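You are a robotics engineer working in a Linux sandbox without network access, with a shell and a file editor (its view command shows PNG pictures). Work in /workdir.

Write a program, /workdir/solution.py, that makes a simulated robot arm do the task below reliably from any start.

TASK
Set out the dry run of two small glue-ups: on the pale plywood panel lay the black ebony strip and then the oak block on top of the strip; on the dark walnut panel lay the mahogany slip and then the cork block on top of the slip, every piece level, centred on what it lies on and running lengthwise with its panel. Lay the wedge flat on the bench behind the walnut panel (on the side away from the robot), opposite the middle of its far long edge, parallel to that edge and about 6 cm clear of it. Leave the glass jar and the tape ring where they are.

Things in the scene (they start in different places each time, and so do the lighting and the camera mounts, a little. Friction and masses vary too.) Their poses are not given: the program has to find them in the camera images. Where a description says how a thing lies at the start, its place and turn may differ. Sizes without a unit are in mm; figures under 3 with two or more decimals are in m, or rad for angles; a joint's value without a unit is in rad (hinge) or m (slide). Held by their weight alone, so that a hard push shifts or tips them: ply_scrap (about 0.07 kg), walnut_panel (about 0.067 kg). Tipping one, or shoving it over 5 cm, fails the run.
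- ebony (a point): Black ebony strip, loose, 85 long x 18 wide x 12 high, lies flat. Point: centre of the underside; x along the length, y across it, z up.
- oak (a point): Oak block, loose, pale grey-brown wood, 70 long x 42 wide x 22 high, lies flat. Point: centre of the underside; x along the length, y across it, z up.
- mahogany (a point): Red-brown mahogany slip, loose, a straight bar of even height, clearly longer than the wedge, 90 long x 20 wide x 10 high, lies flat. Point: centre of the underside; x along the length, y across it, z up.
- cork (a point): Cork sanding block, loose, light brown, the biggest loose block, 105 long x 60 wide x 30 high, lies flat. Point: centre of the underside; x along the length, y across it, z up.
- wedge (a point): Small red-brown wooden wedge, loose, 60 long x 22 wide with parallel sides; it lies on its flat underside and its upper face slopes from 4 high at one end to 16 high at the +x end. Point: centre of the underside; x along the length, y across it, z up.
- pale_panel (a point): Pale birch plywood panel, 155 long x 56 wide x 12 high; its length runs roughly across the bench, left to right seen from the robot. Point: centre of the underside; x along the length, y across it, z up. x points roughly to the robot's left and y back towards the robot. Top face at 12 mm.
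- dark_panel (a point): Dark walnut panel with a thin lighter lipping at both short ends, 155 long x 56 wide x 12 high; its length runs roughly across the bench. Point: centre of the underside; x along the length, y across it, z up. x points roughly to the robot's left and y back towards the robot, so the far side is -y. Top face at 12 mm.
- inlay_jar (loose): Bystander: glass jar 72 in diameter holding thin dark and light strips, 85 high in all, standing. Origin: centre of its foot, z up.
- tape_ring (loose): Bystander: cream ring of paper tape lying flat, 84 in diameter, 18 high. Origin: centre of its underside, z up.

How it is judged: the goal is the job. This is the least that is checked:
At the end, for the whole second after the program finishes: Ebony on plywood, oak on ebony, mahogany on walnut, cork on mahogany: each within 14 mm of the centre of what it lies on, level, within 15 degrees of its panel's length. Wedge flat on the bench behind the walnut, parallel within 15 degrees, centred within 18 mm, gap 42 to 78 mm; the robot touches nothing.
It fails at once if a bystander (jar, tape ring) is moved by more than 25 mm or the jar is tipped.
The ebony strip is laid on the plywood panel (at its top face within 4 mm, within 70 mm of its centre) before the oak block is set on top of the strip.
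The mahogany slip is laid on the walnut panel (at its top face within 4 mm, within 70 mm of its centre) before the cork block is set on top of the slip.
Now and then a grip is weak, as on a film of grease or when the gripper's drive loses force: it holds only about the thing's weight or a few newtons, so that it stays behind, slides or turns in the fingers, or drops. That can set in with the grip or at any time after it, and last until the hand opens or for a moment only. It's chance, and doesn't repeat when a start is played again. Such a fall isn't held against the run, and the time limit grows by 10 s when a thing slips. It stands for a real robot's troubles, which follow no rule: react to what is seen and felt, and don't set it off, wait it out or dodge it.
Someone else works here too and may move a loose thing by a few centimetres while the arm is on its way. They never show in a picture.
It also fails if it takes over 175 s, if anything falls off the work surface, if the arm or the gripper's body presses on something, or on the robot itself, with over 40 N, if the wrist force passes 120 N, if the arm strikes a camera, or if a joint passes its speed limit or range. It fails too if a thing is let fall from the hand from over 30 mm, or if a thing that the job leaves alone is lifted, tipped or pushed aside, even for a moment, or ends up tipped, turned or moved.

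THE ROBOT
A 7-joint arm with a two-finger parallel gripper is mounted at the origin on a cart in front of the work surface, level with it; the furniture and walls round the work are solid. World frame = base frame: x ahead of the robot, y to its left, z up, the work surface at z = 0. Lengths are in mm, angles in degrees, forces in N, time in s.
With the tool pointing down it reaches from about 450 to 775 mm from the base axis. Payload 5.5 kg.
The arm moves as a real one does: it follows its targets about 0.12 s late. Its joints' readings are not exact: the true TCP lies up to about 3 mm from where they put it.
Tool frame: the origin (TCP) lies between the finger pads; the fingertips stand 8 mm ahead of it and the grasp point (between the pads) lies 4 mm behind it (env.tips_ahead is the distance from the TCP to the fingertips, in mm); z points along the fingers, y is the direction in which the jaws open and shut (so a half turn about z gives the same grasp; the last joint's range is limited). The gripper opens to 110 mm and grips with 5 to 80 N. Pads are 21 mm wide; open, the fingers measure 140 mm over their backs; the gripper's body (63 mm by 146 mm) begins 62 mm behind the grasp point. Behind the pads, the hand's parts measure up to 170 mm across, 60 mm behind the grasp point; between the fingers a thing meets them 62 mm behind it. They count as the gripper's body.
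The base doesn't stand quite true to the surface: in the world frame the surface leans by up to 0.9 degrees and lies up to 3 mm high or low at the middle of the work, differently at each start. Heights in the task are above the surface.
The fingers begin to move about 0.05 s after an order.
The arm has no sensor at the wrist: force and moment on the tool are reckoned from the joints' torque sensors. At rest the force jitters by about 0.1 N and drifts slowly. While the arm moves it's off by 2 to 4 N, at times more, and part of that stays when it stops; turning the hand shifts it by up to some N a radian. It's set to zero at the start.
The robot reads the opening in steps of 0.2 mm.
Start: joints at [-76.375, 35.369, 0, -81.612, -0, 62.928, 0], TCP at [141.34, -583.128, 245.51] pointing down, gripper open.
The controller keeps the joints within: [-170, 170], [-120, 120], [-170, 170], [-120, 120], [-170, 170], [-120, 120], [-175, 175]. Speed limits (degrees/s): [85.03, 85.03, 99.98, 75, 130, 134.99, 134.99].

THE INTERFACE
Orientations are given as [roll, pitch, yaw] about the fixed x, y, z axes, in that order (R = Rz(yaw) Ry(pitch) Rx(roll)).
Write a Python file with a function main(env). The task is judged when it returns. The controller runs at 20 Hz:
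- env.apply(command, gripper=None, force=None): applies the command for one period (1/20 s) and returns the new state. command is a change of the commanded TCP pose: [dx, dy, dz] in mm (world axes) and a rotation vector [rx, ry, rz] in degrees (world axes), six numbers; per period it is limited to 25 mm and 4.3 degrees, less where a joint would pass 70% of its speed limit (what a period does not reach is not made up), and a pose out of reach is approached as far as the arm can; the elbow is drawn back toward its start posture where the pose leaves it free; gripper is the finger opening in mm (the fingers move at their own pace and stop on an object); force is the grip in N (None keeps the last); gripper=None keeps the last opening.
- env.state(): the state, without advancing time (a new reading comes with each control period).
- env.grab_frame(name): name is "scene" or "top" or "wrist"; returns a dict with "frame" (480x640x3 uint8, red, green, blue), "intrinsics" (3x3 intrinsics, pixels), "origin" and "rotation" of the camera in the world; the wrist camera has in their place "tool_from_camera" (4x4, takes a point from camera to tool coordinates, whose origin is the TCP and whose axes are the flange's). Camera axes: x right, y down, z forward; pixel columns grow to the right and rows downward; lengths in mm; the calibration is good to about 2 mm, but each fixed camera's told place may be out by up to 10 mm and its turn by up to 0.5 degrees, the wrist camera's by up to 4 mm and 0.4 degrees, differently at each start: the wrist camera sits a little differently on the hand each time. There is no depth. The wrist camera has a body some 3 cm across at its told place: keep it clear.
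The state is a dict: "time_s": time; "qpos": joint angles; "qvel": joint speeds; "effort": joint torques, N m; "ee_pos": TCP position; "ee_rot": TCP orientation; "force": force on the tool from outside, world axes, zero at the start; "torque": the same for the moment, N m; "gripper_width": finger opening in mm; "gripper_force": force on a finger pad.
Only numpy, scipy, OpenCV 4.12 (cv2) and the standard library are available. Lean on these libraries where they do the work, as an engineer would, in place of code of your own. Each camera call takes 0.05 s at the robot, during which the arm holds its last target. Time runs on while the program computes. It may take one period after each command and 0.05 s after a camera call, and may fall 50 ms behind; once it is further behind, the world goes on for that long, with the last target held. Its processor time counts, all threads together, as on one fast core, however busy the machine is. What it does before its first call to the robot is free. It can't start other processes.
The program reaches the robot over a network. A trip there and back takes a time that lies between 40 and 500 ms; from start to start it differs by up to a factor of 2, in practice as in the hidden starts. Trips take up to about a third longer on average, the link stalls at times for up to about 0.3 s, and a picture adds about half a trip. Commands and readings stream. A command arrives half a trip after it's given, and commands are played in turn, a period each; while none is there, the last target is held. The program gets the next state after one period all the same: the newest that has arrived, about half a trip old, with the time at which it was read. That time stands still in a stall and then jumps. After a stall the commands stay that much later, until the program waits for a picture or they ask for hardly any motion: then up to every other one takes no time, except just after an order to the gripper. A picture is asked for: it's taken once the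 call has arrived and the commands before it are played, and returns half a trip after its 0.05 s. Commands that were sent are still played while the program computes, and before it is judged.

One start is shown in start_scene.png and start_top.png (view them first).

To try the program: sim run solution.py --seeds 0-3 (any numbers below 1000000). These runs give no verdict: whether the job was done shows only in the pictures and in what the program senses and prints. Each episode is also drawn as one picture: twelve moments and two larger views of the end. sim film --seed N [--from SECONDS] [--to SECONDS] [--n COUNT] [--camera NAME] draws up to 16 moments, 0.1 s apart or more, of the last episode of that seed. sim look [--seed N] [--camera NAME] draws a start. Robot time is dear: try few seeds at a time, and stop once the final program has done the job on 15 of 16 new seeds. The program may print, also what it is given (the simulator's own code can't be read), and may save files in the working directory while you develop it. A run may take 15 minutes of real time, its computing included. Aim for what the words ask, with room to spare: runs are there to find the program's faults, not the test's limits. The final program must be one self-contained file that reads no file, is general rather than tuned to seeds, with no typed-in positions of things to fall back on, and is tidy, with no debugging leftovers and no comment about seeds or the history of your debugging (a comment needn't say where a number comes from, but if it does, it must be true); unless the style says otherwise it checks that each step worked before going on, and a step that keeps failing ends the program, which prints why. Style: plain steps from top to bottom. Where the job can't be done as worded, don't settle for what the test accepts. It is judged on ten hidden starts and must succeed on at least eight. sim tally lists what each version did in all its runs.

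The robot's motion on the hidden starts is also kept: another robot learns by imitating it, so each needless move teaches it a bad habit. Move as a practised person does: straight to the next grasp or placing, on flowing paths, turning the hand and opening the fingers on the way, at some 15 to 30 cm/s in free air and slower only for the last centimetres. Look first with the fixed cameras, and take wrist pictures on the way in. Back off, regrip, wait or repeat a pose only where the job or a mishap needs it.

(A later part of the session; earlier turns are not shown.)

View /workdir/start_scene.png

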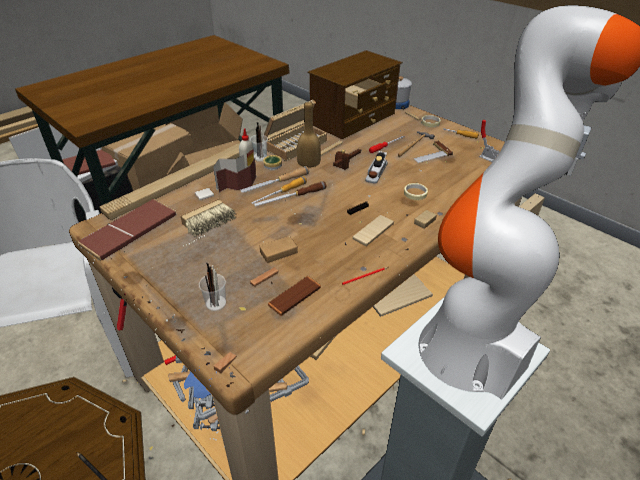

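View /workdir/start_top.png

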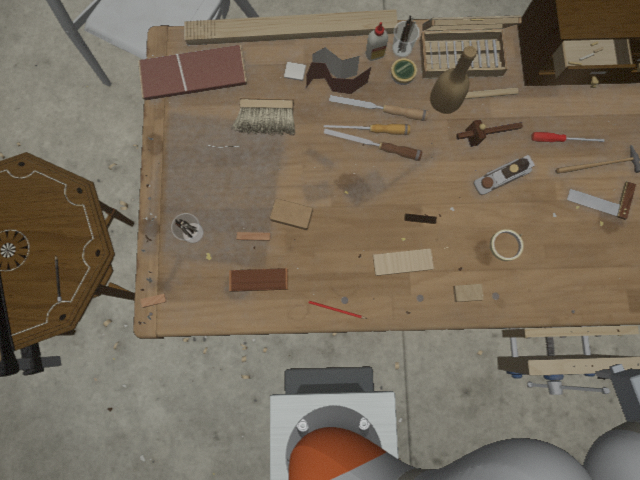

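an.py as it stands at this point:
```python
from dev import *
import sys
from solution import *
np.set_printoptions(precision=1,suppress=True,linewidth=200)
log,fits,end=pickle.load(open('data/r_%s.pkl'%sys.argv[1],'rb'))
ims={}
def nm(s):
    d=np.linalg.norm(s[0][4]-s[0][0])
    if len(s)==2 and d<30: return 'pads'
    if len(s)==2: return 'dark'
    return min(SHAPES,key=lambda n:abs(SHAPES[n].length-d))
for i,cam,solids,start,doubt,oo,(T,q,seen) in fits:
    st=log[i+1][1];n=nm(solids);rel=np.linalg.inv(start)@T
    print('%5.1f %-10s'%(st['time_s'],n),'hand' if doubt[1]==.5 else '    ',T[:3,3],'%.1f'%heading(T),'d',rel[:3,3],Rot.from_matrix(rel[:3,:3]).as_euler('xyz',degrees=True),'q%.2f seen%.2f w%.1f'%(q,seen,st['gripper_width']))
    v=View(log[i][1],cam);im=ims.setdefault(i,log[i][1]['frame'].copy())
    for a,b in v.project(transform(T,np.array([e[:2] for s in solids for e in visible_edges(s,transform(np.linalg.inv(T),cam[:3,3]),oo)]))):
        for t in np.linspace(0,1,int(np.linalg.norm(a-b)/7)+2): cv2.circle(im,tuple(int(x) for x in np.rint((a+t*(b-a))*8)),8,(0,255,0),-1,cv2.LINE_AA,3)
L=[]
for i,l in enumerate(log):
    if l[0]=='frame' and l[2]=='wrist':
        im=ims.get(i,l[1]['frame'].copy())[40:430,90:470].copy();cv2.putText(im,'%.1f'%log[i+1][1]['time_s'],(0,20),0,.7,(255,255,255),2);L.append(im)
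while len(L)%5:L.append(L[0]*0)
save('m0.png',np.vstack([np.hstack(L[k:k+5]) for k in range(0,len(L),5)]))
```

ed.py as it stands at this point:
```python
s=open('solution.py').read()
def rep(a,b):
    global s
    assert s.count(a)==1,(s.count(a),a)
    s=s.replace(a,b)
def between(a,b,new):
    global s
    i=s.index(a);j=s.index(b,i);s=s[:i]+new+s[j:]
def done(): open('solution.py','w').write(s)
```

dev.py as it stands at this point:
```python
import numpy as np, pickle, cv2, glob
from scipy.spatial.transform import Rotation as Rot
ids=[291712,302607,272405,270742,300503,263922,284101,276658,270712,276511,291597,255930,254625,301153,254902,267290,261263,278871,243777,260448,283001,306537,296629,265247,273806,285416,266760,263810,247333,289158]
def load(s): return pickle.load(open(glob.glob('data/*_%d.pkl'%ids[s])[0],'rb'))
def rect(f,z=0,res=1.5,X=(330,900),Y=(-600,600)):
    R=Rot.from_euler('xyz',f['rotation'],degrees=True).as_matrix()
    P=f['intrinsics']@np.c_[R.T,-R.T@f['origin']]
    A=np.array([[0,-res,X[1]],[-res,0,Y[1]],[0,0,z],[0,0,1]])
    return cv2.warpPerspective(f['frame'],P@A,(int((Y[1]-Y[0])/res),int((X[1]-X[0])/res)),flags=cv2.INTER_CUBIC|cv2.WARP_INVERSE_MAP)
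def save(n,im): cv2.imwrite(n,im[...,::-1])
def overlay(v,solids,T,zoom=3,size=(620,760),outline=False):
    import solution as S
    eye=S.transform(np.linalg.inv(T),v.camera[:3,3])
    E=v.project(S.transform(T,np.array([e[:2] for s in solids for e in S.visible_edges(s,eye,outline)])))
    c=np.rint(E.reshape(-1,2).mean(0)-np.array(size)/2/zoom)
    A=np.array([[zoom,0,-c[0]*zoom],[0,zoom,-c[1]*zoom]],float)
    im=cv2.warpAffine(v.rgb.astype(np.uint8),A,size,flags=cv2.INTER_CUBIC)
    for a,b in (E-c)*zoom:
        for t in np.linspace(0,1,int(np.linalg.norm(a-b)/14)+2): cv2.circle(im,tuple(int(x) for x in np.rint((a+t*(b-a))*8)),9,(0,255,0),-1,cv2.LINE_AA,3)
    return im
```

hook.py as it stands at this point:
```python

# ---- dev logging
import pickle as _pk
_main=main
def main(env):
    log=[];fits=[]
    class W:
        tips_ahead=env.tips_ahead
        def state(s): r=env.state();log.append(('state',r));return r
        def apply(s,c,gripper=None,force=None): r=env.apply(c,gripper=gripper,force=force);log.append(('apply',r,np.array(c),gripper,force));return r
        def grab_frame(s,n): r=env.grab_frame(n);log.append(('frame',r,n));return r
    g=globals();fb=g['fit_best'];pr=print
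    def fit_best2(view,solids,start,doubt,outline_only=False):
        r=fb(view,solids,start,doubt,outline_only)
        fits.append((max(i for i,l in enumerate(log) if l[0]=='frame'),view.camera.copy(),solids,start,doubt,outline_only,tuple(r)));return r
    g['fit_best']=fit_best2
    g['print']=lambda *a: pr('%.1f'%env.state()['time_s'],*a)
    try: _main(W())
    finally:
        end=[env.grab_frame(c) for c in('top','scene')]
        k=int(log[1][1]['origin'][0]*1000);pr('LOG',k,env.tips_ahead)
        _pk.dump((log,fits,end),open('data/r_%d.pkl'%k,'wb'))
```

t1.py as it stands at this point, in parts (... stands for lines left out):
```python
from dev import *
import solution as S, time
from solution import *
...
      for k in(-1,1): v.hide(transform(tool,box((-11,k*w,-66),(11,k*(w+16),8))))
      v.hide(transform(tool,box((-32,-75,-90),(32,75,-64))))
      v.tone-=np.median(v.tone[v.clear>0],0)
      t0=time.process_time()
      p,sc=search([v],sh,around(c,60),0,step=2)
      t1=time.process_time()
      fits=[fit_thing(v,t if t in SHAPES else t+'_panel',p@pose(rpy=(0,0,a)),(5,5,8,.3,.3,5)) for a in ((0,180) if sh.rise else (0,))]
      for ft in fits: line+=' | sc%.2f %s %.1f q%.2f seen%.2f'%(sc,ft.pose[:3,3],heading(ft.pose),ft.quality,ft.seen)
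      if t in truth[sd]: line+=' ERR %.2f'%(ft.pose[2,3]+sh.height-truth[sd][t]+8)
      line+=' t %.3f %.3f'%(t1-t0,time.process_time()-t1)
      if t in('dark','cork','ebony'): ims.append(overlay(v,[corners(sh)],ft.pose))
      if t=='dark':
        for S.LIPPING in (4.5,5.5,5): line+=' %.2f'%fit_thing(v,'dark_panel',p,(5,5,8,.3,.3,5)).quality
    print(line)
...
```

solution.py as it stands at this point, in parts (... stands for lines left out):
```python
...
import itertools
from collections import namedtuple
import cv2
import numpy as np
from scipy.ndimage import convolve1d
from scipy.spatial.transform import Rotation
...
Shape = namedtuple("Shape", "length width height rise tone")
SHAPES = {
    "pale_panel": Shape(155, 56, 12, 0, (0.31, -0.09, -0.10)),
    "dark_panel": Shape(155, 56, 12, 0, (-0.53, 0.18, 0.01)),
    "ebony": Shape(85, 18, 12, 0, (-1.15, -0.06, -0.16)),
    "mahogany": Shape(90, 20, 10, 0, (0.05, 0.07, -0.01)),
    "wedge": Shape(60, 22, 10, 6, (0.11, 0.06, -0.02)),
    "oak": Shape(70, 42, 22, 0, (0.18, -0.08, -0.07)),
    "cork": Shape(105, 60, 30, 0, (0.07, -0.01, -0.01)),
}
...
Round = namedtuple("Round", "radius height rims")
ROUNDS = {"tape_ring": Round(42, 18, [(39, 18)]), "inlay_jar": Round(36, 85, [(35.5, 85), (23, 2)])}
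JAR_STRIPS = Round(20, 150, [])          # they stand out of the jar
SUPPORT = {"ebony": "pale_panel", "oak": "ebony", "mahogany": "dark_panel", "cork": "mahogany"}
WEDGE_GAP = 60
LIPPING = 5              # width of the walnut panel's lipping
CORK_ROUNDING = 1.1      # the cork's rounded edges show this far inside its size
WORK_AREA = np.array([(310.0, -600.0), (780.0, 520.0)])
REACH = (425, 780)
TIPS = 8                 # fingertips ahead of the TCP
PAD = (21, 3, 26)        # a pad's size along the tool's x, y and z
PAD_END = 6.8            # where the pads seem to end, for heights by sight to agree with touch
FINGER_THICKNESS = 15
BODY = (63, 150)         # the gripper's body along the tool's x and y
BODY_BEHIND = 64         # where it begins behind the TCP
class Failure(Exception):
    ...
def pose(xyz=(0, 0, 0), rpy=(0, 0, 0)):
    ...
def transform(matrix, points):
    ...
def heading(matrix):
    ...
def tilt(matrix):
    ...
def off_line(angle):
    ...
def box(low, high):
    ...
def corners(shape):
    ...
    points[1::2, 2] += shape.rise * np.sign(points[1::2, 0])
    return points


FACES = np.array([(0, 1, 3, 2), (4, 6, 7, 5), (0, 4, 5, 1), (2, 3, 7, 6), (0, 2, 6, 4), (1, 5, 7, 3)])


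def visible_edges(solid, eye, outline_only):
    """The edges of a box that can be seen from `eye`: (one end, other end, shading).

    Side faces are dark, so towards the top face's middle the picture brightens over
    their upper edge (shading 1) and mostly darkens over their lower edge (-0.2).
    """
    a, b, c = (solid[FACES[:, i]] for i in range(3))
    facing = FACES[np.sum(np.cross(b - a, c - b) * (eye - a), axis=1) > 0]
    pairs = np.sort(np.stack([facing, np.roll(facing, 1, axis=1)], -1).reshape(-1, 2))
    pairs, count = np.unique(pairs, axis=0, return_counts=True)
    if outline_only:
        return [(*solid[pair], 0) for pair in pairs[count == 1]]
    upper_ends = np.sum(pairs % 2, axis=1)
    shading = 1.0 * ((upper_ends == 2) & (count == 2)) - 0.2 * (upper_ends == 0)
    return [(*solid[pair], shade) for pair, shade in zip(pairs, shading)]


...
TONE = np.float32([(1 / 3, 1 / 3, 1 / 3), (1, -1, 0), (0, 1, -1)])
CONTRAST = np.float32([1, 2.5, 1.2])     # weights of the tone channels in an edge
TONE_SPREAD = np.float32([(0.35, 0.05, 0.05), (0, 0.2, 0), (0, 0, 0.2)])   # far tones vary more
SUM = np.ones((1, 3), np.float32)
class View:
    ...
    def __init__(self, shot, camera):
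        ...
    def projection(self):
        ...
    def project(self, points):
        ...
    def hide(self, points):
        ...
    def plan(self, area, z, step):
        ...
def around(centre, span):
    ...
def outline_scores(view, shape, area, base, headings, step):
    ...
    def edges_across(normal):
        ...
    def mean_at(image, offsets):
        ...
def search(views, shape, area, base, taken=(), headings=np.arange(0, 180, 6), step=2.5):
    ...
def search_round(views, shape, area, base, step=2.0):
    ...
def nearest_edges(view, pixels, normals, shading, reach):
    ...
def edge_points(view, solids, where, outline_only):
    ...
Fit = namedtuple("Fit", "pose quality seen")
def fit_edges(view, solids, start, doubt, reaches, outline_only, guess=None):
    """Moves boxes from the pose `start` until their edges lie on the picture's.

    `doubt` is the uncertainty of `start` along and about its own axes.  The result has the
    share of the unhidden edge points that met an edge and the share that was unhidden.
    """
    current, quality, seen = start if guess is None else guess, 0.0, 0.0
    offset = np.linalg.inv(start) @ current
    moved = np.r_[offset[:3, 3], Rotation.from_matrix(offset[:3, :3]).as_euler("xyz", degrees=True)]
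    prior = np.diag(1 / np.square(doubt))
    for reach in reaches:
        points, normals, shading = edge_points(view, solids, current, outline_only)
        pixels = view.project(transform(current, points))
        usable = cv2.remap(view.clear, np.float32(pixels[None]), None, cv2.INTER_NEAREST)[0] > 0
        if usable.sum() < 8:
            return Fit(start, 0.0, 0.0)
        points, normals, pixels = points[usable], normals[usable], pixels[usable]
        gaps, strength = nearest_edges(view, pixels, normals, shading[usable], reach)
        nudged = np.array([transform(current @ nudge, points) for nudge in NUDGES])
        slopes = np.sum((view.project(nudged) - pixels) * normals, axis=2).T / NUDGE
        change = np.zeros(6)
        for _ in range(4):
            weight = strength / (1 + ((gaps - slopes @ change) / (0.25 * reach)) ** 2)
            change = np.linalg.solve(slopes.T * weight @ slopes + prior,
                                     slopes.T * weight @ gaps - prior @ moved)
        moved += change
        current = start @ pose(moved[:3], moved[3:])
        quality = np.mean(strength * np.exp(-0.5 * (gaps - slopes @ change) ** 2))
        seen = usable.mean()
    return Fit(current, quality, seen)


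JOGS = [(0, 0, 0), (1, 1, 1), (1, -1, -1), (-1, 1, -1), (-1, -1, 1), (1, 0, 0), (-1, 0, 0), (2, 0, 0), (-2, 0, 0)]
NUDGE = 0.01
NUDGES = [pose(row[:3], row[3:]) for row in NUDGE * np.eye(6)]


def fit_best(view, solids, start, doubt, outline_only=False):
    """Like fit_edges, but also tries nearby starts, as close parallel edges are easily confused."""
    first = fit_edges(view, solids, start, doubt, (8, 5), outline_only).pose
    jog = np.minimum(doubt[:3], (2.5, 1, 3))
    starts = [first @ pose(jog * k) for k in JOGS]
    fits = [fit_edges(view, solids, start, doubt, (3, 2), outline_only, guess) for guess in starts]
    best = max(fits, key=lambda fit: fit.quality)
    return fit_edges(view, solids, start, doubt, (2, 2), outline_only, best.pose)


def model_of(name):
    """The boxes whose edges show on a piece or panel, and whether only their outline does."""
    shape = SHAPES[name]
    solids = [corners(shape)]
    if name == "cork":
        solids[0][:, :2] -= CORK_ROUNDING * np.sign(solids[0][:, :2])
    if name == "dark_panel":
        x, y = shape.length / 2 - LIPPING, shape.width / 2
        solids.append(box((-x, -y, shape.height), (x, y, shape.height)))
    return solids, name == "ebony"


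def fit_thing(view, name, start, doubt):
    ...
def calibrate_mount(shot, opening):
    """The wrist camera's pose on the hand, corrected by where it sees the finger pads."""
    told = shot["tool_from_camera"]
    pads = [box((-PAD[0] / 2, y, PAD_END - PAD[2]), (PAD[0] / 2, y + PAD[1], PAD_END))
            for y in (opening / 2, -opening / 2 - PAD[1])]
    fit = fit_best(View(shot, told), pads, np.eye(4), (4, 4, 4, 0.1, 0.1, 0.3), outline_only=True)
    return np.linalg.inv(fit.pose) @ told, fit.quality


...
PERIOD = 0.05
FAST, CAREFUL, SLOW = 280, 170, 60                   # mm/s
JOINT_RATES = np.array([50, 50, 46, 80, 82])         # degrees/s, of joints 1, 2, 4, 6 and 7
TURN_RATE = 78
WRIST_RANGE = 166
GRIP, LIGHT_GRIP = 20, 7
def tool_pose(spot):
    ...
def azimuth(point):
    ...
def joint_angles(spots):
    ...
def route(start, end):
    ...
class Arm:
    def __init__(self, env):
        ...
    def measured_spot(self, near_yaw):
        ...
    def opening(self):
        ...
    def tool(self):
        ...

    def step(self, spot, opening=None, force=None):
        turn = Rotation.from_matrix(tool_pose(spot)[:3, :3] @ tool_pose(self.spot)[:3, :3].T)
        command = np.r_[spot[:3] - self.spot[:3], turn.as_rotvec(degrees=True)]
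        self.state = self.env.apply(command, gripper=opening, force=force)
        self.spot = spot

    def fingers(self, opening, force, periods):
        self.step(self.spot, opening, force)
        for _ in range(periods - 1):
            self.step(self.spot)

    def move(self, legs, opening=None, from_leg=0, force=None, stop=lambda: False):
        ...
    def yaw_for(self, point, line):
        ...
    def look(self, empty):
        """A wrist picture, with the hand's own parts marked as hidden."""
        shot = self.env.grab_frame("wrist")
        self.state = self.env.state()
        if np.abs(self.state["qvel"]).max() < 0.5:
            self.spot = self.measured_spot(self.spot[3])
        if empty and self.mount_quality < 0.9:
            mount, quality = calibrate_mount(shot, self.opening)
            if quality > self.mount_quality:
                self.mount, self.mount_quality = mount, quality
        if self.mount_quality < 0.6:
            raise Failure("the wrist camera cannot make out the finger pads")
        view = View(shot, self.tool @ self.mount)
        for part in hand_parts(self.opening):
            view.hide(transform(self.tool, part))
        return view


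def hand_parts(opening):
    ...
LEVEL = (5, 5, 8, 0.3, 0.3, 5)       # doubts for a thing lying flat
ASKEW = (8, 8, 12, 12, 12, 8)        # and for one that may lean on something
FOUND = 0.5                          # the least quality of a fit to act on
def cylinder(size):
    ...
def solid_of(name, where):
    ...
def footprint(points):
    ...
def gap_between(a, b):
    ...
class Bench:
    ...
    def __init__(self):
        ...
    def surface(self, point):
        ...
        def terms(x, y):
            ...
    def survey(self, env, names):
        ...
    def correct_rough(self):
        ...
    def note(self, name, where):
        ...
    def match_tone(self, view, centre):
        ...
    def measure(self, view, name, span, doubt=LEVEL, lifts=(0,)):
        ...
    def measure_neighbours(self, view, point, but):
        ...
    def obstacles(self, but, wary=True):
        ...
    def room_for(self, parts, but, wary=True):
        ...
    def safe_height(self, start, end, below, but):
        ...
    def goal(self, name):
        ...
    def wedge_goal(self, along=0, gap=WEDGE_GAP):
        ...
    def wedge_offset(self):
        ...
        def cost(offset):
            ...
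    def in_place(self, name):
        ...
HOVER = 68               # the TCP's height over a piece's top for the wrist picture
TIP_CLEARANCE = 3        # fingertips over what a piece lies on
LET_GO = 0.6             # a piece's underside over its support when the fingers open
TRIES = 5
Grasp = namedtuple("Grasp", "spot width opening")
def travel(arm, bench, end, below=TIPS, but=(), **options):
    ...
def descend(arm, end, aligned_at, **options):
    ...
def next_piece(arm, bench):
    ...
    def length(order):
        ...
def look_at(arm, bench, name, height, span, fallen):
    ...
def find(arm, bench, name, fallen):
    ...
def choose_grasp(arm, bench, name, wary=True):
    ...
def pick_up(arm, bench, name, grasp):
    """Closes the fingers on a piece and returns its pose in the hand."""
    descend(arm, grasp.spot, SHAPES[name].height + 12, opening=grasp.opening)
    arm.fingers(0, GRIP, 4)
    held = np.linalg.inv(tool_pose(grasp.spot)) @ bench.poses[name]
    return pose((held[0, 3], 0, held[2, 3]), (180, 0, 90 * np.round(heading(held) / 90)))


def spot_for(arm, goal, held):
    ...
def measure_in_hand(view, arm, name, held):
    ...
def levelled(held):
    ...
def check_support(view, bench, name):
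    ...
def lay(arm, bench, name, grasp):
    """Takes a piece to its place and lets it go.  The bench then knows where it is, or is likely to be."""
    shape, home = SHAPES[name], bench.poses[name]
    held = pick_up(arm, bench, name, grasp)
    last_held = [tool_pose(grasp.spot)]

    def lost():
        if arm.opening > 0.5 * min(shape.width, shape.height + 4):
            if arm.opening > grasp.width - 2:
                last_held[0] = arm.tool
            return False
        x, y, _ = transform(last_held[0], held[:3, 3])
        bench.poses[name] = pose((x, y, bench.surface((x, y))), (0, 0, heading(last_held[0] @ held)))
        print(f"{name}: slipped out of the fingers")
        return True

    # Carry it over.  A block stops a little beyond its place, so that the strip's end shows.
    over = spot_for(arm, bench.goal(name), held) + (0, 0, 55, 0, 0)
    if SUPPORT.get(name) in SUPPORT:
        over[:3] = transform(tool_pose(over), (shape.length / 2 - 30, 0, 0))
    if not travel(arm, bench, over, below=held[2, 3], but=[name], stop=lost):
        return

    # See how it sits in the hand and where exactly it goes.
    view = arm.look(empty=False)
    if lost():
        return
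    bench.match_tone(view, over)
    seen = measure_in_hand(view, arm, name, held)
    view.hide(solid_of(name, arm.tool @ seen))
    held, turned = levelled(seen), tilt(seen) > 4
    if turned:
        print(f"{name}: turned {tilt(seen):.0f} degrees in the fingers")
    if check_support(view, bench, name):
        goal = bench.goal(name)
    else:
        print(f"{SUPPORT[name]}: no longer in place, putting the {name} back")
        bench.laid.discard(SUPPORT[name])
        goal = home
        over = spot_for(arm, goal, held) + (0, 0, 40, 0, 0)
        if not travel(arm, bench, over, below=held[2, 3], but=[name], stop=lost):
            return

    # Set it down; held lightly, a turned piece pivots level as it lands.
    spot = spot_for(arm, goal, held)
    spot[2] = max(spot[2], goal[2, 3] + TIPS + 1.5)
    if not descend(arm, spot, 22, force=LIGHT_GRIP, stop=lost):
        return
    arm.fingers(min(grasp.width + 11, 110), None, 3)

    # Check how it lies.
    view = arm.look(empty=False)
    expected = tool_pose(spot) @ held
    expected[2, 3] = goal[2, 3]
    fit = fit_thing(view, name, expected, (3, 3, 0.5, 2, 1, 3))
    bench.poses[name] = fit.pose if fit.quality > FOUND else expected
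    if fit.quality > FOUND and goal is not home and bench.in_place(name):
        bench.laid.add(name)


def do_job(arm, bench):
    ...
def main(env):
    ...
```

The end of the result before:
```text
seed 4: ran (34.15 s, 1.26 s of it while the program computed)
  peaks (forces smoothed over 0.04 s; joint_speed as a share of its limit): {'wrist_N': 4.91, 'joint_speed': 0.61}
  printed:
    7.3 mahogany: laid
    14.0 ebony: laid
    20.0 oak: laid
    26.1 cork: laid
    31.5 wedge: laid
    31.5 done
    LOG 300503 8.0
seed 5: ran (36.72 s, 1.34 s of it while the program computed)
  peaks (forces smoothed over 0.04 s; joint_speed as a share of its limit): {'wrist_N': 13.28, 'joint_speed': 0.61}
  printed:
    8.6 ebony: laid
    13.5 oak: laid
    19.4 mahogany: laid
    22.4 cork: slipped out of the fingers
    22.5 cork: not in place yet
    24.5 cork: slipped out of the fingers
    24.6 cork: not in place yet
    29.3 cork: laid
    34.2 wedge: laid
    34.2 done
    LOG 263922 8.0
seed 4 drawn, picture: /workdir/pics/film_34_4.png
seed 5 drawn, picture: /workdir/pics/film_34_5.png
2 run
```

```bash
cd /workdir; python3 an.py 263922; python3 -c "
import pickle,numpy as np
np.set_printoptions(precision=1,suppress=True,linewidth=200)
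log=pickle.load(open('data/r_263922.pkl','rb'))[0]
for l in log:
  if l[0]=='apply' and (21.2<l[1]['time_s']<24.7 or 26<l[1]['time_s']<26.8): s=l[1];print('%.2f'%s['time_s'],s['ee_pos'],s['force'],'%.1f %.1f'%(s['gripper_width'],s['gripper_force']),l[2][:3],l[3])
"
```

View /workdir/m0.png

View /workdir/pics/film_34_5.png

```text
  4.2 pads            [-2.7 -0.9  2.2] 0.1 d [-2.7 -0.9  2.2] [ 0.  -0.   0.1] q0.97 seen1.00 w55.9
  4.2 ebony           [ 689.1 -173.2   -2.6] 94.7 d [ 2.8 -0.3 -2.6] [-0.1 -0.  -0.3] q0.96 seen1.00 w55.9
  7.3 ebony      hand [ 401.3 -222.9   76.1] 83.7 d [-1.7 -0.1  0.6] [-0.   0.6  0.3] q0.98 seen0.44 w17.9
  7.3 pale_panel      [ 392.1 -226.4   -3. ] 84.0 d [ 0.8 -0.9 -1.1] [-0. -0. -1.] q0.93 seen0.55 w17.9
  8.6 ebony           [ 392.4 -226.7    8.9] 83.0 d [-0.2 -0.4 -0.1] [-1.2 -0.1 -0.7] q0.99 seen0.58 w28.8
  9.9 oak             [ 547.8 -256.8   -2.3] 80.2 d [ 0.2 -1.2  0.6] [-0.1 -0.2  0.2] q0.86 seen1.00 w80.1
 12.4 oak        hand [ 393.3 -222.3   87.7] 83.0 d [-0.4 -0.3  1.8] [-0.   1.6  0. ] q0.92 seen0.54 w41.9
 12.4 ebony           [ 390.  -226.     8.8] 82.8 d [0.4 2.5 0. ] [-0.   0.  -0.3] q0.99 seen0.36 w41.9
 13.5 oak             [ 392.8 -226.1   21.1] 83.1 d [ 0.6 -0.2  0.2] [-0.7 -1.   0.1] q0.90 seen0.61 w52.8
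 15.7 mahogany        [637.3  48.3   2.7] 77.8 d [-3.2  0.7  4.6] [-0.1 -0.1  2.8] q0.86 seen1.00 w58.1
 18.2 mahogany   hand [539.9 244.4  82.9] 77.9 d [-1.  -0.1  0.7] [-0.   0.8  0.1] q0.87 seen0.52 w19.8
 18.2 dark            [535.2 248.7   2.5] 78.1 d [ 1.4 -0.9 -2.5] [-0.  -0.1 -1.9] q0.84 seen0.57 w19.8
 19.4 mahogany        [536.1 249.1  14.5] 77.8 d [ 0.6 -0.8  0. ] [-1.9 -0.5 -0.2] q0.89 seen0.66 w31.0
 20.8 cork            [375.2 297.1   7. ] 104.9 d [-0.9 -0.7  3.8] [-0.   0.  -0.1] q0.56 seen1.00 w98.0
 23.1 cork            [372.7 294.8   6.7] 105.5 d [ 1.1 -2.1  1.1] [ 0.  -0.1 -4.5] q0.56 seen1.00 w94.4
 23.1 cork            [368.6 291.1  29.3] 105.6 d [-1.8  1.  11.7] [-0.  -0.   0.6] q0.48 seen0.79 w94.4
 23.1 cork            [368.6 291.   29.7] 105.5 d [ 3.9 -0.5  1.1] [ 0.  -0.   0.5] q0.48 seen0.79 w94.4
 23.1 cork            [370.7 294.6   5.7] 105.6 d [-0.8 -1.4 -4.9] [ 5.8 -2.1  0.6] q0.65 seen1.00 w94.4
 23.1 cork            [368.  291.1  29.4] 105.6 d [-1.6  1.6  8.8] [ 1.5 -2.6  0.6] q0.68 seen0.78 w94.4
 25.3 cork            [374.7 295.1   7.2] 105.0 d [-0.2 -0.3  1.7] [ 0.  -0.1  0. ] q0.55 seen1.00 w97.8
 25.3 cork            [374.6 294.9   8. ] 105.1 d [ 5.5 -1.7 -9.6] [ 0.  -0.   0.1] q0.54 seen1.00 w97.8
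 25.3 cork            [370.  290.9  28.2] 104.9 d [ 3.7 -0.7 -0.3] [-0.  -0.  -0.1] q0.46 seen0.76 w97.8
 25.3 cork            [373.2 294.7   8. ] 105.4 d [ 3.7  0.2 -2.5] [ 3.5 -2.2  0.4] q0.65 seen1.00 w97.8
 25.3 cork            [372.9 294.6   8.5] 105.3 d [  1.6   1.1 -12.1] [ 4.  -2.2  5.3] q0.67 seen0.97 w97.8
 28.1 cork       hand [539.4 269.3 102. ] 77.7 d [-1.4 -0.6  1.1] [0.  2.9 0.2] q0.74 seen0.59 w59.5
 28.1 mahogany        [538.2 248.7  14.6] 78.1 d [ 0.1 -2.2  0. ] [ 0.  -0.   0.3] q0.83 seen0.40 w59.5
 29.3 cork            [536.6 250.8  24.5] 77.5 d [ 1.7 -0.2  0. ] [-0.9 -2.3 -0.2] q0.69 seen0.67 w70.9
 30.7 wedge           [679.6 176.8   4.4] 114.7 d [-0.5  0.8  1.4] [-0.1 -0.   4.7] q0.82 seen1.00 w60.0
 30.7 wedge           [680.7 174.8   1.6] -66.4 d [ 2.7 -0.4 -1.5] [0.1 0.  3.6] q0.57 seen1.00 w60.0
 33.0 wedge      hand [632.4 229.4  70.9] 78.3 d [1.3 0.  0. ] [-0.   1.2 -0.1] q0.94 seen0.44 w21.8
 33.0 dark            [534.  249.8   0.5] 77.5 d [-4.3  6.4 -4.3] [ 0.  -0.1 -0.5] q0.81 seen0.44 w21.8
 34.2 wedge           [632.3 228.3   4.4] 78.5 d [ 0.1 -0.2 -0. ] [-2.  -0.4  0.4] q0.92 seen0.63 w32.9
21.24 [379.5 297.7  87.9] [ 2.3 -0.9  3.3] 77.0 0.0 [-0.2 -0.  -8.2] None
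21.29 [378.4 297.6  81.5] [ 1.3 -1.1  0.9] 76.2 0.0 [-0.1 -0.  -7.5] None
21.34 [377.3 297.5  74. ] [ 0.7 -0.2  1.9] 76.2 0.0 [ 0.   0.  -6.2] None
21.38 [376.6 297.4  67.3] [ 1.  -0.6  0.7] 76.0 0.0 [ 0.   0.  -4.5] None
21.44 [375.8 297.3  57.9] [ 2.  -0.8  0.4] 76.0 0.0 [ 0.   0.  -2.8] None
21.49 [375.5 297.2  50.2] [ 0.8 -0.6  0.5] 76.0 0.0 [ 0.   0.  -1.5] None
21.53 [375.3 297.2  44.4] [ 0.8 -1.1 -1.6] 76.0 0.0 [ 0.   0.  -0.6] None
21.58 [375.2 297.1  38.6] [ 0.2 -0.6 -0.3] 76.0 0.0 [ 0.   0.  -0.2] None
21.63 [375.2 297.1  34.2] [ 1.5 -1.  -0.2] 76.0 0.0 [ 0.  0. -0.] None
21.68 [375.1 297.1  31.3] [ 0.9 -0.7 -0.1] 76.0 0.0 [0. 0. 0.] 0
21.74 [375.1 297.1  29.4] [ 0.6 -0.4 -0.8] 76.0 0.0 [0. 0. 0.] None
21.78 [375.1 297.1  28.7] [ 0.7 -0.1  0.1] 76.0 0.0 [0. 0. 0.] None
21.84 [375.2 297.1  28.3] [ 0.8 -0.1 -0. ] 74.3 0.0 [0. 0. 0.] None
21.89 [375.2 297.1  28.1] [1.2 0.1 0. ] 61.7 0.0 [0.  0.  0.3] None
21.93 [375.2 297.1  28.1] [ 0.2 -0.6  3.7] 59.8 20.0 [0.  0.  1.4] None
21.98 [375.2 297.2  28.1] [ 0.1 -0.9  3.9] 59.5 20.0 [0.  0.  3.2] None
22.04 [375.2 297.1  28.1] [ 0.6 -0.5  0.9] 59.5 20.0 [0.  0.  5.3] None
22.09 [375.2 297.1  28.3] [ 1.2  0.2 -1.2] 59.8 15.0 [0.  0.  7.1] None
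22.14 [375.2 297.1  29.2] [ 0.3  0.7 -1.7] 60.0 2.9 [0.  0.  8.2] None
22.19 [375.1 297.1  31.4] [ 1.  -0.5 -2.4] 60.0 1.8 [0.  0.  8.5] None
22.24 [375.1 297.   35.2] [ 1.2  1.  -3.2] 60.0 1.7 [0.  0.  8.5] None
22.29 [375.1 297.1  40.8] [ 0.4  0.3 -2. ] 59.8 1.7 [ 0.1 -0.   8.4] None
22.33 [375.2 297.1  46.6] [ 1.  -0.6 -0.5] 39.9 0.0 [ 1.  -0.2  7.9] None
22.38 [375.2 297.1  54.3] [ 1.3 -0.8 -0.4] 13.8 0.0 [ 3.  -0.5  6.6] None
22.44 [375.3 297.2  63.9] [ 0.2 -1.  -0. ] 4.1 0.0 [ 2.3 -0.4  5. ] None
22.49 [375.5 297.2  72.2] [-0.6 -0.3 -0.5] 1.5 0.0 [ 1.5 -0.2  3.3] None
22.54 [376.2 297.1  80.2] [-0.8 -0.3  0. ] 0.5 0.0 [ 0.8 -0.1  1.7] None
22.58 [377.6 296.9  86.3] [-0.7 -0.5  1.1] 0.5 0.0 [-0.3  0.   0. ] None
22.64 [380.  296.6  93.5] [1.5 0.3 1.6] 0.5 0.0 [-1.1  0.2  0. ] None
22.68 [381.5 296.3  97.4] [ 1.4 -0.4  1. ] 0.5 0.0 [-1.9  0.3  0. ] 98
22.74 [383.  296.1 101. ] [1.5 0.1 0.6] 0.5 0.0 [-2.2  0.3  0. ] None
22.79 [383.3 296.  102.5] [1.2 0.2 1.2] 0.5 0.0 [-1.9  0.3  0. ] None
22.84 [382.8 296.  103.1] [ 1.6 -0.2 -0. ] 1.9 0.0 [-1.1  0.2  0. ] None
22.88 [381.8 296.2 103.3] [ 1.5 -0.6 -1. ] 12.1 0.0 [-0.3  0.   0. ] None
23.36 [375.1 297.1 103.6] [ 1.1 -1.1 -0.3] 98.0 0.0 [-0.1 -0.1 -0.2] None
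23.41 [375.1 297.1 103.6] [ 1.1 -1.1 -0.5] 98.0 0.0 [-0.6 -0.6 -1.1] None
23.46 [375.1 297.1 103.6] [ 1.  -1.1 -0.2] 98.0 0.0 [-1.2 -1.2 -2.6] 76.78436800610265
23.51 [375.1 297.1 103.6] [ 1.3 -1.2 -0.3] 98.0 0.0 [-1.5 -1.5 -4.5] None
23.57 [375.  296.9 103.3] [ 1.4 -0.7  0. ] 98.0 0.0 [-1.5 -1.5 -6.3] None
23.62 [374.5 296.5 102.4] [ 1.1 -0.7  0. ] 94.9 0.0 [-1.  -1.  -7.6] None
23.67 [373.7 295.7 100.5] [ 0.8 -1.3  1.5] 84.0 0.0 [-0.5 -0.5 -7.9] None
23.72 [372.6 294.5  96.9] [-0.1 -0.4  2.2] 79.4 0.0 [-0.1 -0.1 -7.3] None
23.76 [371.4 293.4  92.7] [ 1.7 -1.8  1.9] 77.9 0.0 [ 0.  0. -6.] None
23.82 [370.1 292.1  85.3] [ 0.3 -2.5  1.2] 77.2 0.0 [ 0.   0.  -4.3] None
23.87 [369.4 291.3  78.1] [ 0.  -1.2  1.1] 77.0 0.0 [ 0.   0.  -2.6] None
23.92 [369.  290.9  71. ] [ 0.6 -0.7  0.9] 76.7 0.0 [ 0.   0.  -1.3] None
23.97 [368.7 290.7  64.6] [-0.3 -0.6 -1. ] 76.7 0.0 [ 0.   0.  -0.5] None
24.02 [368.5 290.6  59.5] [ 0.3 -0.8 -0.3] 76.7 0.0 [ 0.   0.  -0.1] None
24.07 [368.5 290.5  55.9] [-0.1 -2.1 -0.6] 76.7 0.0 [ 0.  0. -0.] None
24.11 [368.5 290.5  53.9] [-0.1 -1.5 -0.6] 76.7 0.0 [0. 0. 0.] 0
24.17 [368.5 290.5  52.3] [-0.5 -1.9  0.6] 76.7 0.0 [0. 0. 0.] None
24.22 [368.5 290.5  51.6] [-0.  -1.5  1.3] 76.7 0.0 [0. 0. 0.] None
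24.26 [368.5 290.5  51.4] [ 0.2 -1.7  0.9] 75.3 0.0 [0. 0. 0.] None
24.32 [368.5 290.5  51.2] [ 0.1 -1.8  0.9] 59.8 0.0 [0.  0.  0.3] None
24.36 [368.5 290.6  51.2] [-0.  -1.7  0.9] 44.5 0.0 [0.  0.  1.4] None
24.41 [368.6 290.6  51.2] [ 0.  -1.7  0.9] 24.4 0.0 [0.  0.  3.2] None
24.47 [368.5 290.6  51.2] [-0.1 -1.7  0.7] 7.3 0.0 [0.  0.  5.3] None
24.51 [368.5 290.6  51.5] [-0.3 -1.6  0.4] 3.1 0.0 [0. 0. 4.] None
24.56 [368.5 290.5  52.4] [ 0.1 -1.5 -1.3] 1.0 0.0 [0.  0.  2.7] None
24.62 [368.5 290.5  55.1] [-0.1 -1.9 -2.2] 0.5 0.0 [0.  0.  1.3] None
24.66 [368.5 290.5  58.1] [ 0.3 -1.2 -0.9] 0.5 0.0 [-0.   0.   0.5] None
26.02 [372.8 293.7  76.4] [ 1.3 -0.9  0.4] 78.2 0.0 [ 0.  0. -6.] None
26.07 [373.6 294.1  67. ] [0.7 0.3 0.5] 78.2 0.0 [ 0.   0.  -4.3] None
26.12 [373.9 294.2  58.9] [ 1.9 -1.7  0.2] 78.2 0.0 [ 0.   0.  -2.6] None
26.17 [374.  294.3  52.6] [ 0.6 -0.9  0.7] 78.2 0.0 [ 0.   0.  -1.3] None
26.22 [374.  294.3  45.9] [ 1.3  0.2 -1.5] 78.2 0.0 [ 0.   0.  -0.5] None
26.27 [374.  294.3  39.8] [ 0.3 -0.1 -2.1] 78.2 0.0 [ 0.   0.  -0.1] None
26.32 [374.  294.3  36.7] [ 0.5 -0.9 -0.7] 78.2 0.0 [ 0.  0. -0.] None
26.37 [374.  294.3  34.2] [ 1.6  0.2 -0. ] 78.2 0.0 [0. 0. 0.] 0
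26.43 [374.  294.3  32.6] [ 1.9 -0.3  0.3] 78.2 0.0 [0. 0. 0.] None
26.48 [374.  294.3  32. ] [ 1.3 -0.1  0.3] 78.2 0.0 [0. 0. 0.] None
26.52 [374.1 294.3  31.7] [1.6 0.2 0.7] 75.0 0.0 [0. 0. 0.] None
26.57 [374.1 294.3  31.6] [2.8 0.4 0.7] 61.2 1.3 [0.  0.  0.3] None
26.62 [374.1 294.3  31.6] [ 0.9 -0.2  3.5] 59.5 20.0 [0.  0.  1.4] None
26.68 [374.1 294.3  31.6] [ 0.8 -0.4  3.7] 59.5 20.0 [0.  0.  3.2] None
26.72 [374.1 294.3  31.6] [1.4 0.1 1. ] 59.5 20.0 [0.  0.  5.3] None
26.77 [374.1 294.3  31.8] [ 1.6  0.4 -0.4] 59.5 20.0 [0.  0.  7.1] None
```

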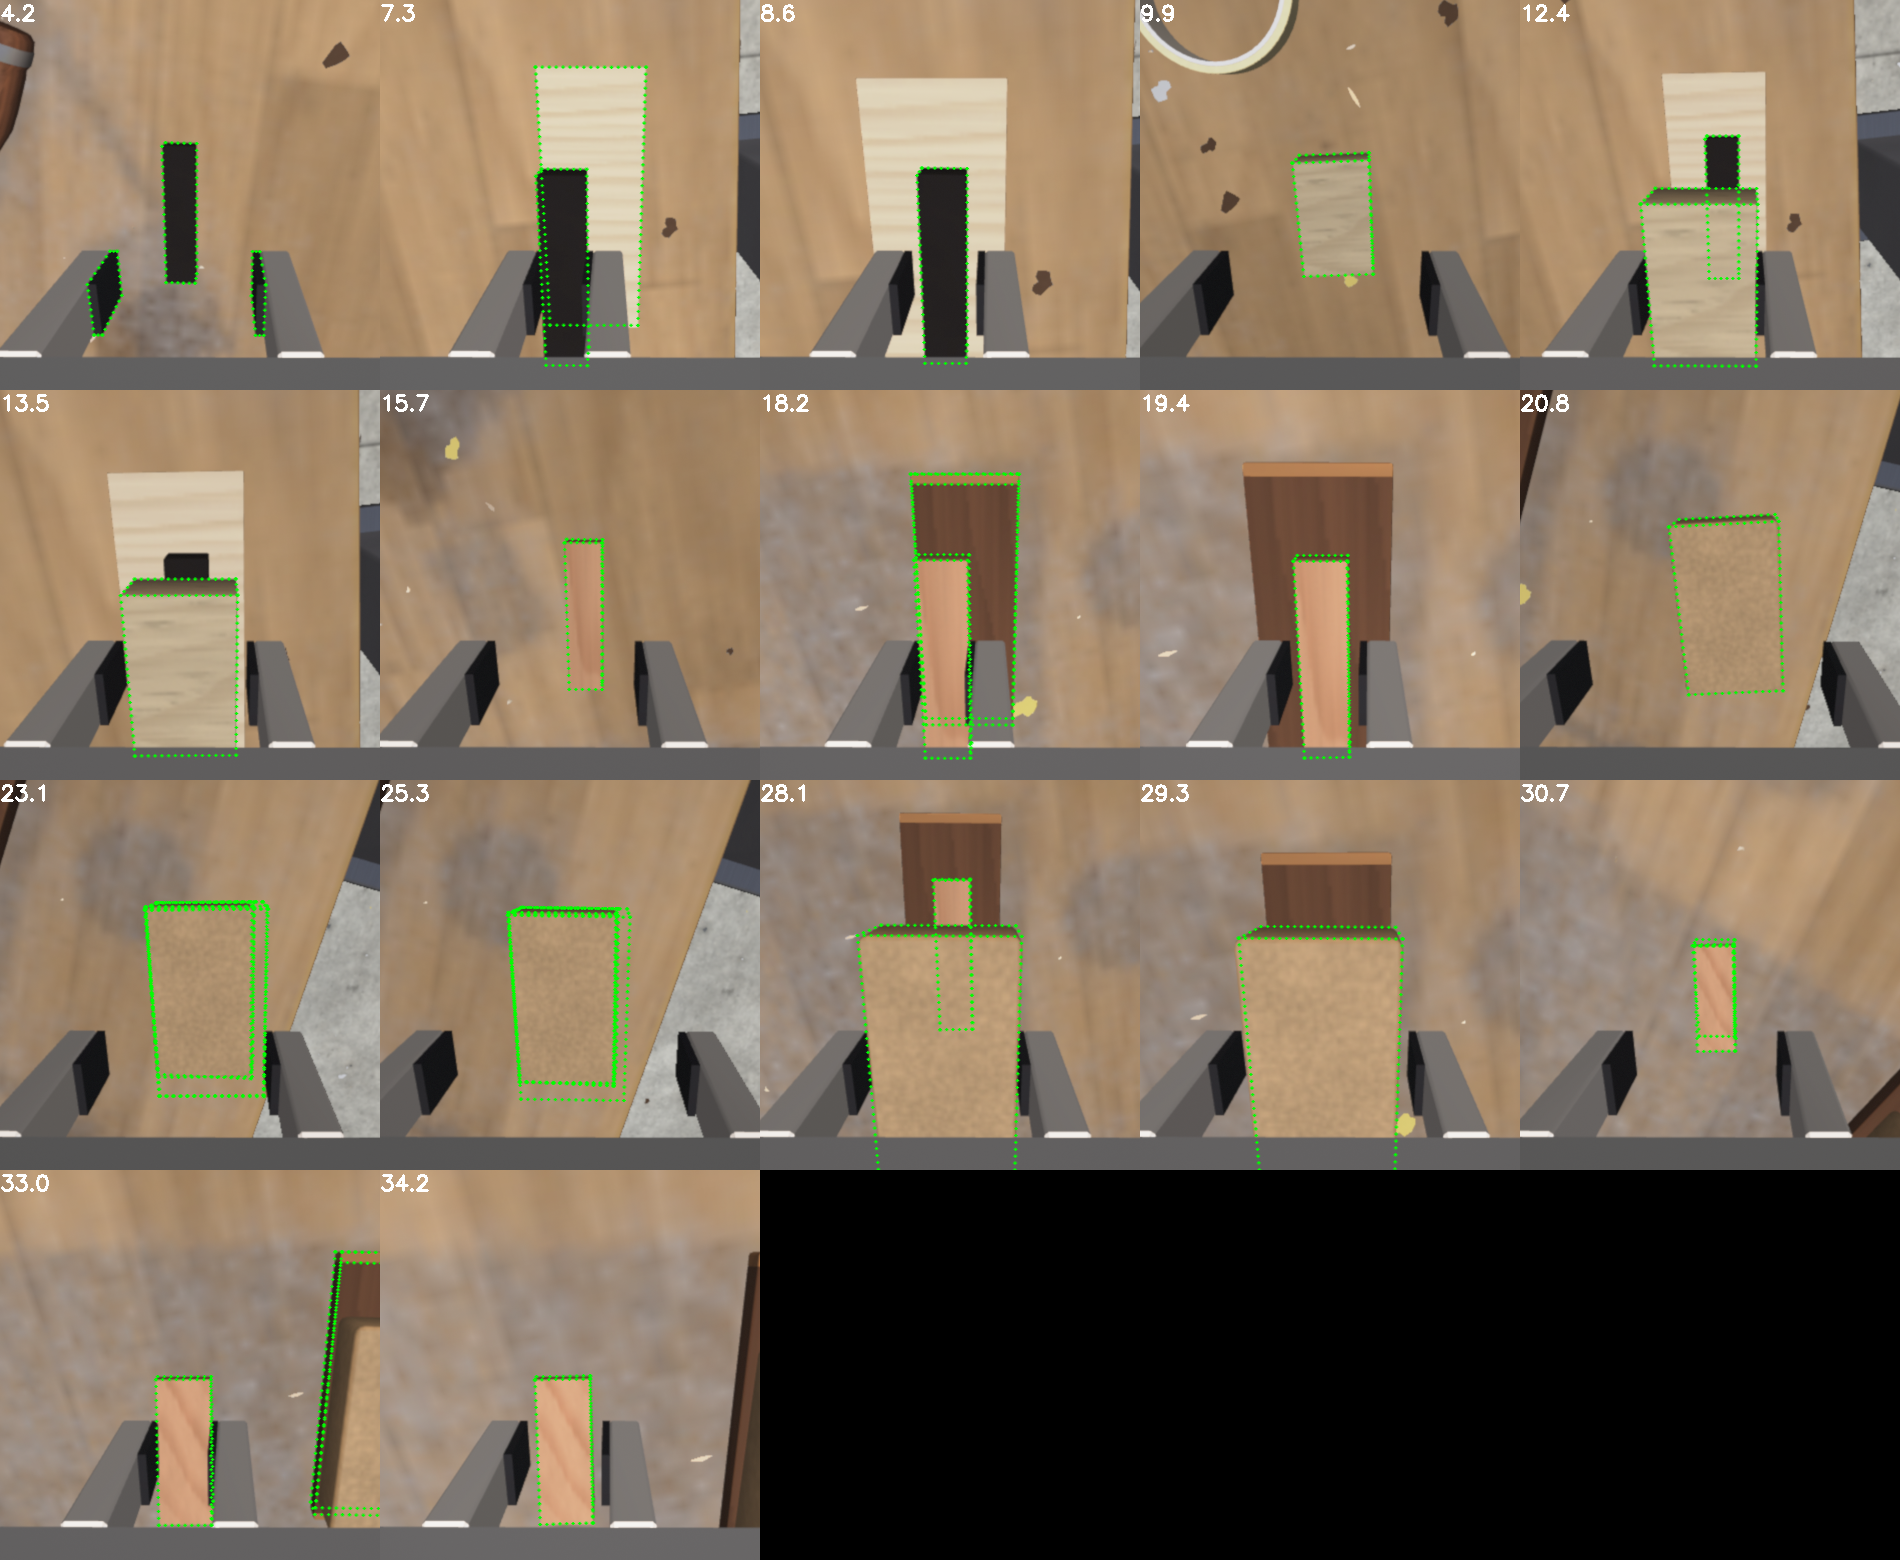

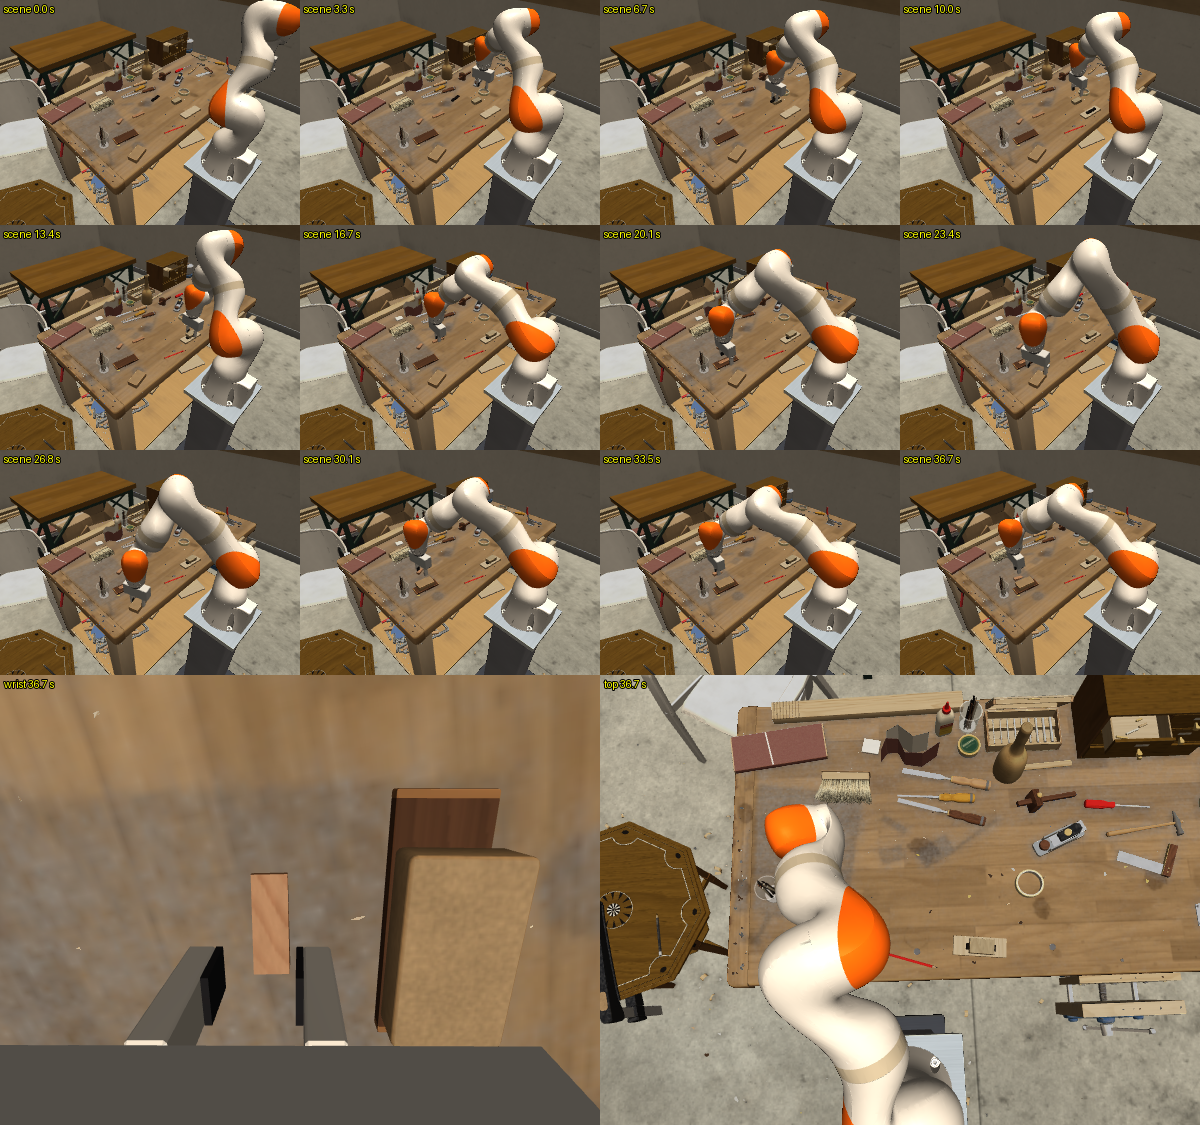

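```bash
cd /workdir; python3 - <<'E'
from ed import *
# edge styles
between("def visible_edges","    a, b, c = (solid",'''def visible_edges(solid, eye, style):
    """The edges of a box that can be seen from `eye`: (one end, other end, shading).

    Side faces are dark, so towards the top face's middle the picture brightens over their
    upper edge (shading 1) and mostly darkens over their lower edge (-0.2).  The style is
    "sharp", "rounded" (all upper edges are shaded so) or "black" (only the outline shows).
    """
''')
rep("    if outline_only:\n",'    if style == "black":\n')
rep("((upper_ends == 2) & (count == 2))",'((upper_ends == 2) & ((count == 2) | (style == "rounded")))')
rep('return solids, name == "ebony"','return solids, {"ebony": "black", "cork": "rounded"}.get(name, "sharp")')
rep("and whether only their outline does.","and the style of those edges.")
rep("outline_only=True",'"black"');rep("doubt, outline_only=False","doubt, style")
import ed; ed.s=ed.s.replace("outline_only","style")
between('        shot = self.env.grab_frame("wrist")','        if empty and','''        for _ in range(2):
            self.step(self.spot)
        for _ in range(3):
            shot = self.env.grab_frame("wrist")
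            self.state = self.env.state()
            if np.abs(self.state["qvel"]).max() < 1.2:
                break
        if np.linalg.norm(self.state["ee_pos"] - self.spot[:3]) > 2:
            self.spot = self.measured_spot(self.spot[3])
''')
rep('"""A wrist picture, with the hand\'s own parts marked as hidden."""','"""A wrist picture from a settled arm, with the hand\'s own parts marked as hidden."""')
rep("arm.fingers(min(grasp.width + 11, 110), None, 3)","arm.step(spot, min(grasp.width + 11, 110))")
between("    def fingers(self","    def move(","")
rep("    arm.fingers(0, GRIP, 4)\n","    for _ in range(4):\n        arm.step(grasp.spot, 0, GRIP)\n")
done()
E
sed -i 's/def fit_best2(view,solids,start,doubt,outline_only=False)/def fit_best2(view,solids,start,doubt,outline_only)/' hook.py
python3 - <<'E'
import pickle,numpy as np
np.set_printoptions(precision=2,suppress=True,linewidth=200)
for k in (263922,300503):
  log=pickle.load(open('/workdir/data/r_%d.pkl'%k,'rb'))[0]
  cur=log[0][1]['ee_pos'].copy()
  for i,l in enumerate(log):
    if l[0]=='apply': cur+=l[2][:3]
    if l[0]=='frame' and l[2]=='wrist': s=log[i+1][1];print('%.2f %.2f'%(s['time_s']-log[i-1][1]['time_s'],np.abs(s['qvel']).max()),end=' | ')
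  print()
E
cat > t3.py <<'E'
from dev import *
import solution as S
from solution import *
np.set_printoptions(precision=1,suppress=True,linewidth=200)
ims=[]
for k,tz in((263922,3.9),(300503,3.0)):
  log,fits,end=pickle.load(open('data/r_%d.pkl'%k,'rb'));used=set()
  for i,cam,solids,start,doubt,oo,(T,q,seen) in fits:
    if abs(np.linalg.norm(solids[0][4]-solids[0][0])-103)<2 and doubt==LEVEL and i not in used:
      used.add(i);v=View(log[i][1],cam);o=[]
      for S.CORK_ROUNDING in (1,1.4,1.8,2.2):
        f=fit_thing(v,'cork',start,doubt);o.append('%.1f q%.2f'%(f.pose[2,3]-tz,f.quality))
      print(k,o);ims.append(overlay(v,model_of('cork')[0],f.pose,outline='rounded',size=(500,700)))
save('m0.png',np.hstack(ims))
E
python3 t3.py
```

View /workdir/m0.png

```text
0.28 1.85 | 0.27 1.26 | 0.25 0.16 | 0.26 1.33 | 0.26 1.51 | 0.24 0.04 | 0.41 0.49 | 0.25 0.84 | 0.27 0.14 | 0.26 1.17 | 0.25 0.74 | 0.26 0.98 | 0.27 1.29 | 0.26 0.40 | 0.27 1.61 | 0.26 2.22 | 0.25 0.46 | 
0.31 0.96 | 0.42 1.71 | 0.31 0.32 | 0.30 0.75 | 0.30 0.77 | 0.32 0.16 | 0.30 1.04 | 0.29 1.68 | 0.31 0.31 | 0.32 1.45 | 0.30 1.34 | 0.31 0.14 | 0.28 1.74 | 0.32 1.58 | 0.31 0.04 | 
263922 ['0.4 q0.55', '2.2 q0.55', '4.1 q0.58', '6.1 q0.55']
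263922 ['-0.2 q0.57', '1.5 q0.58', '3.3 q0.58', '5.2 q0.56']
263922 ['2.6 q0.55', '4.5 q0.54', '6.3 q0.53', '9.1 q0.51']
300503 ['-0.6 q0.58', '2.1 q0.59', '4.2 q0.59', '6.2 q0.58']
```

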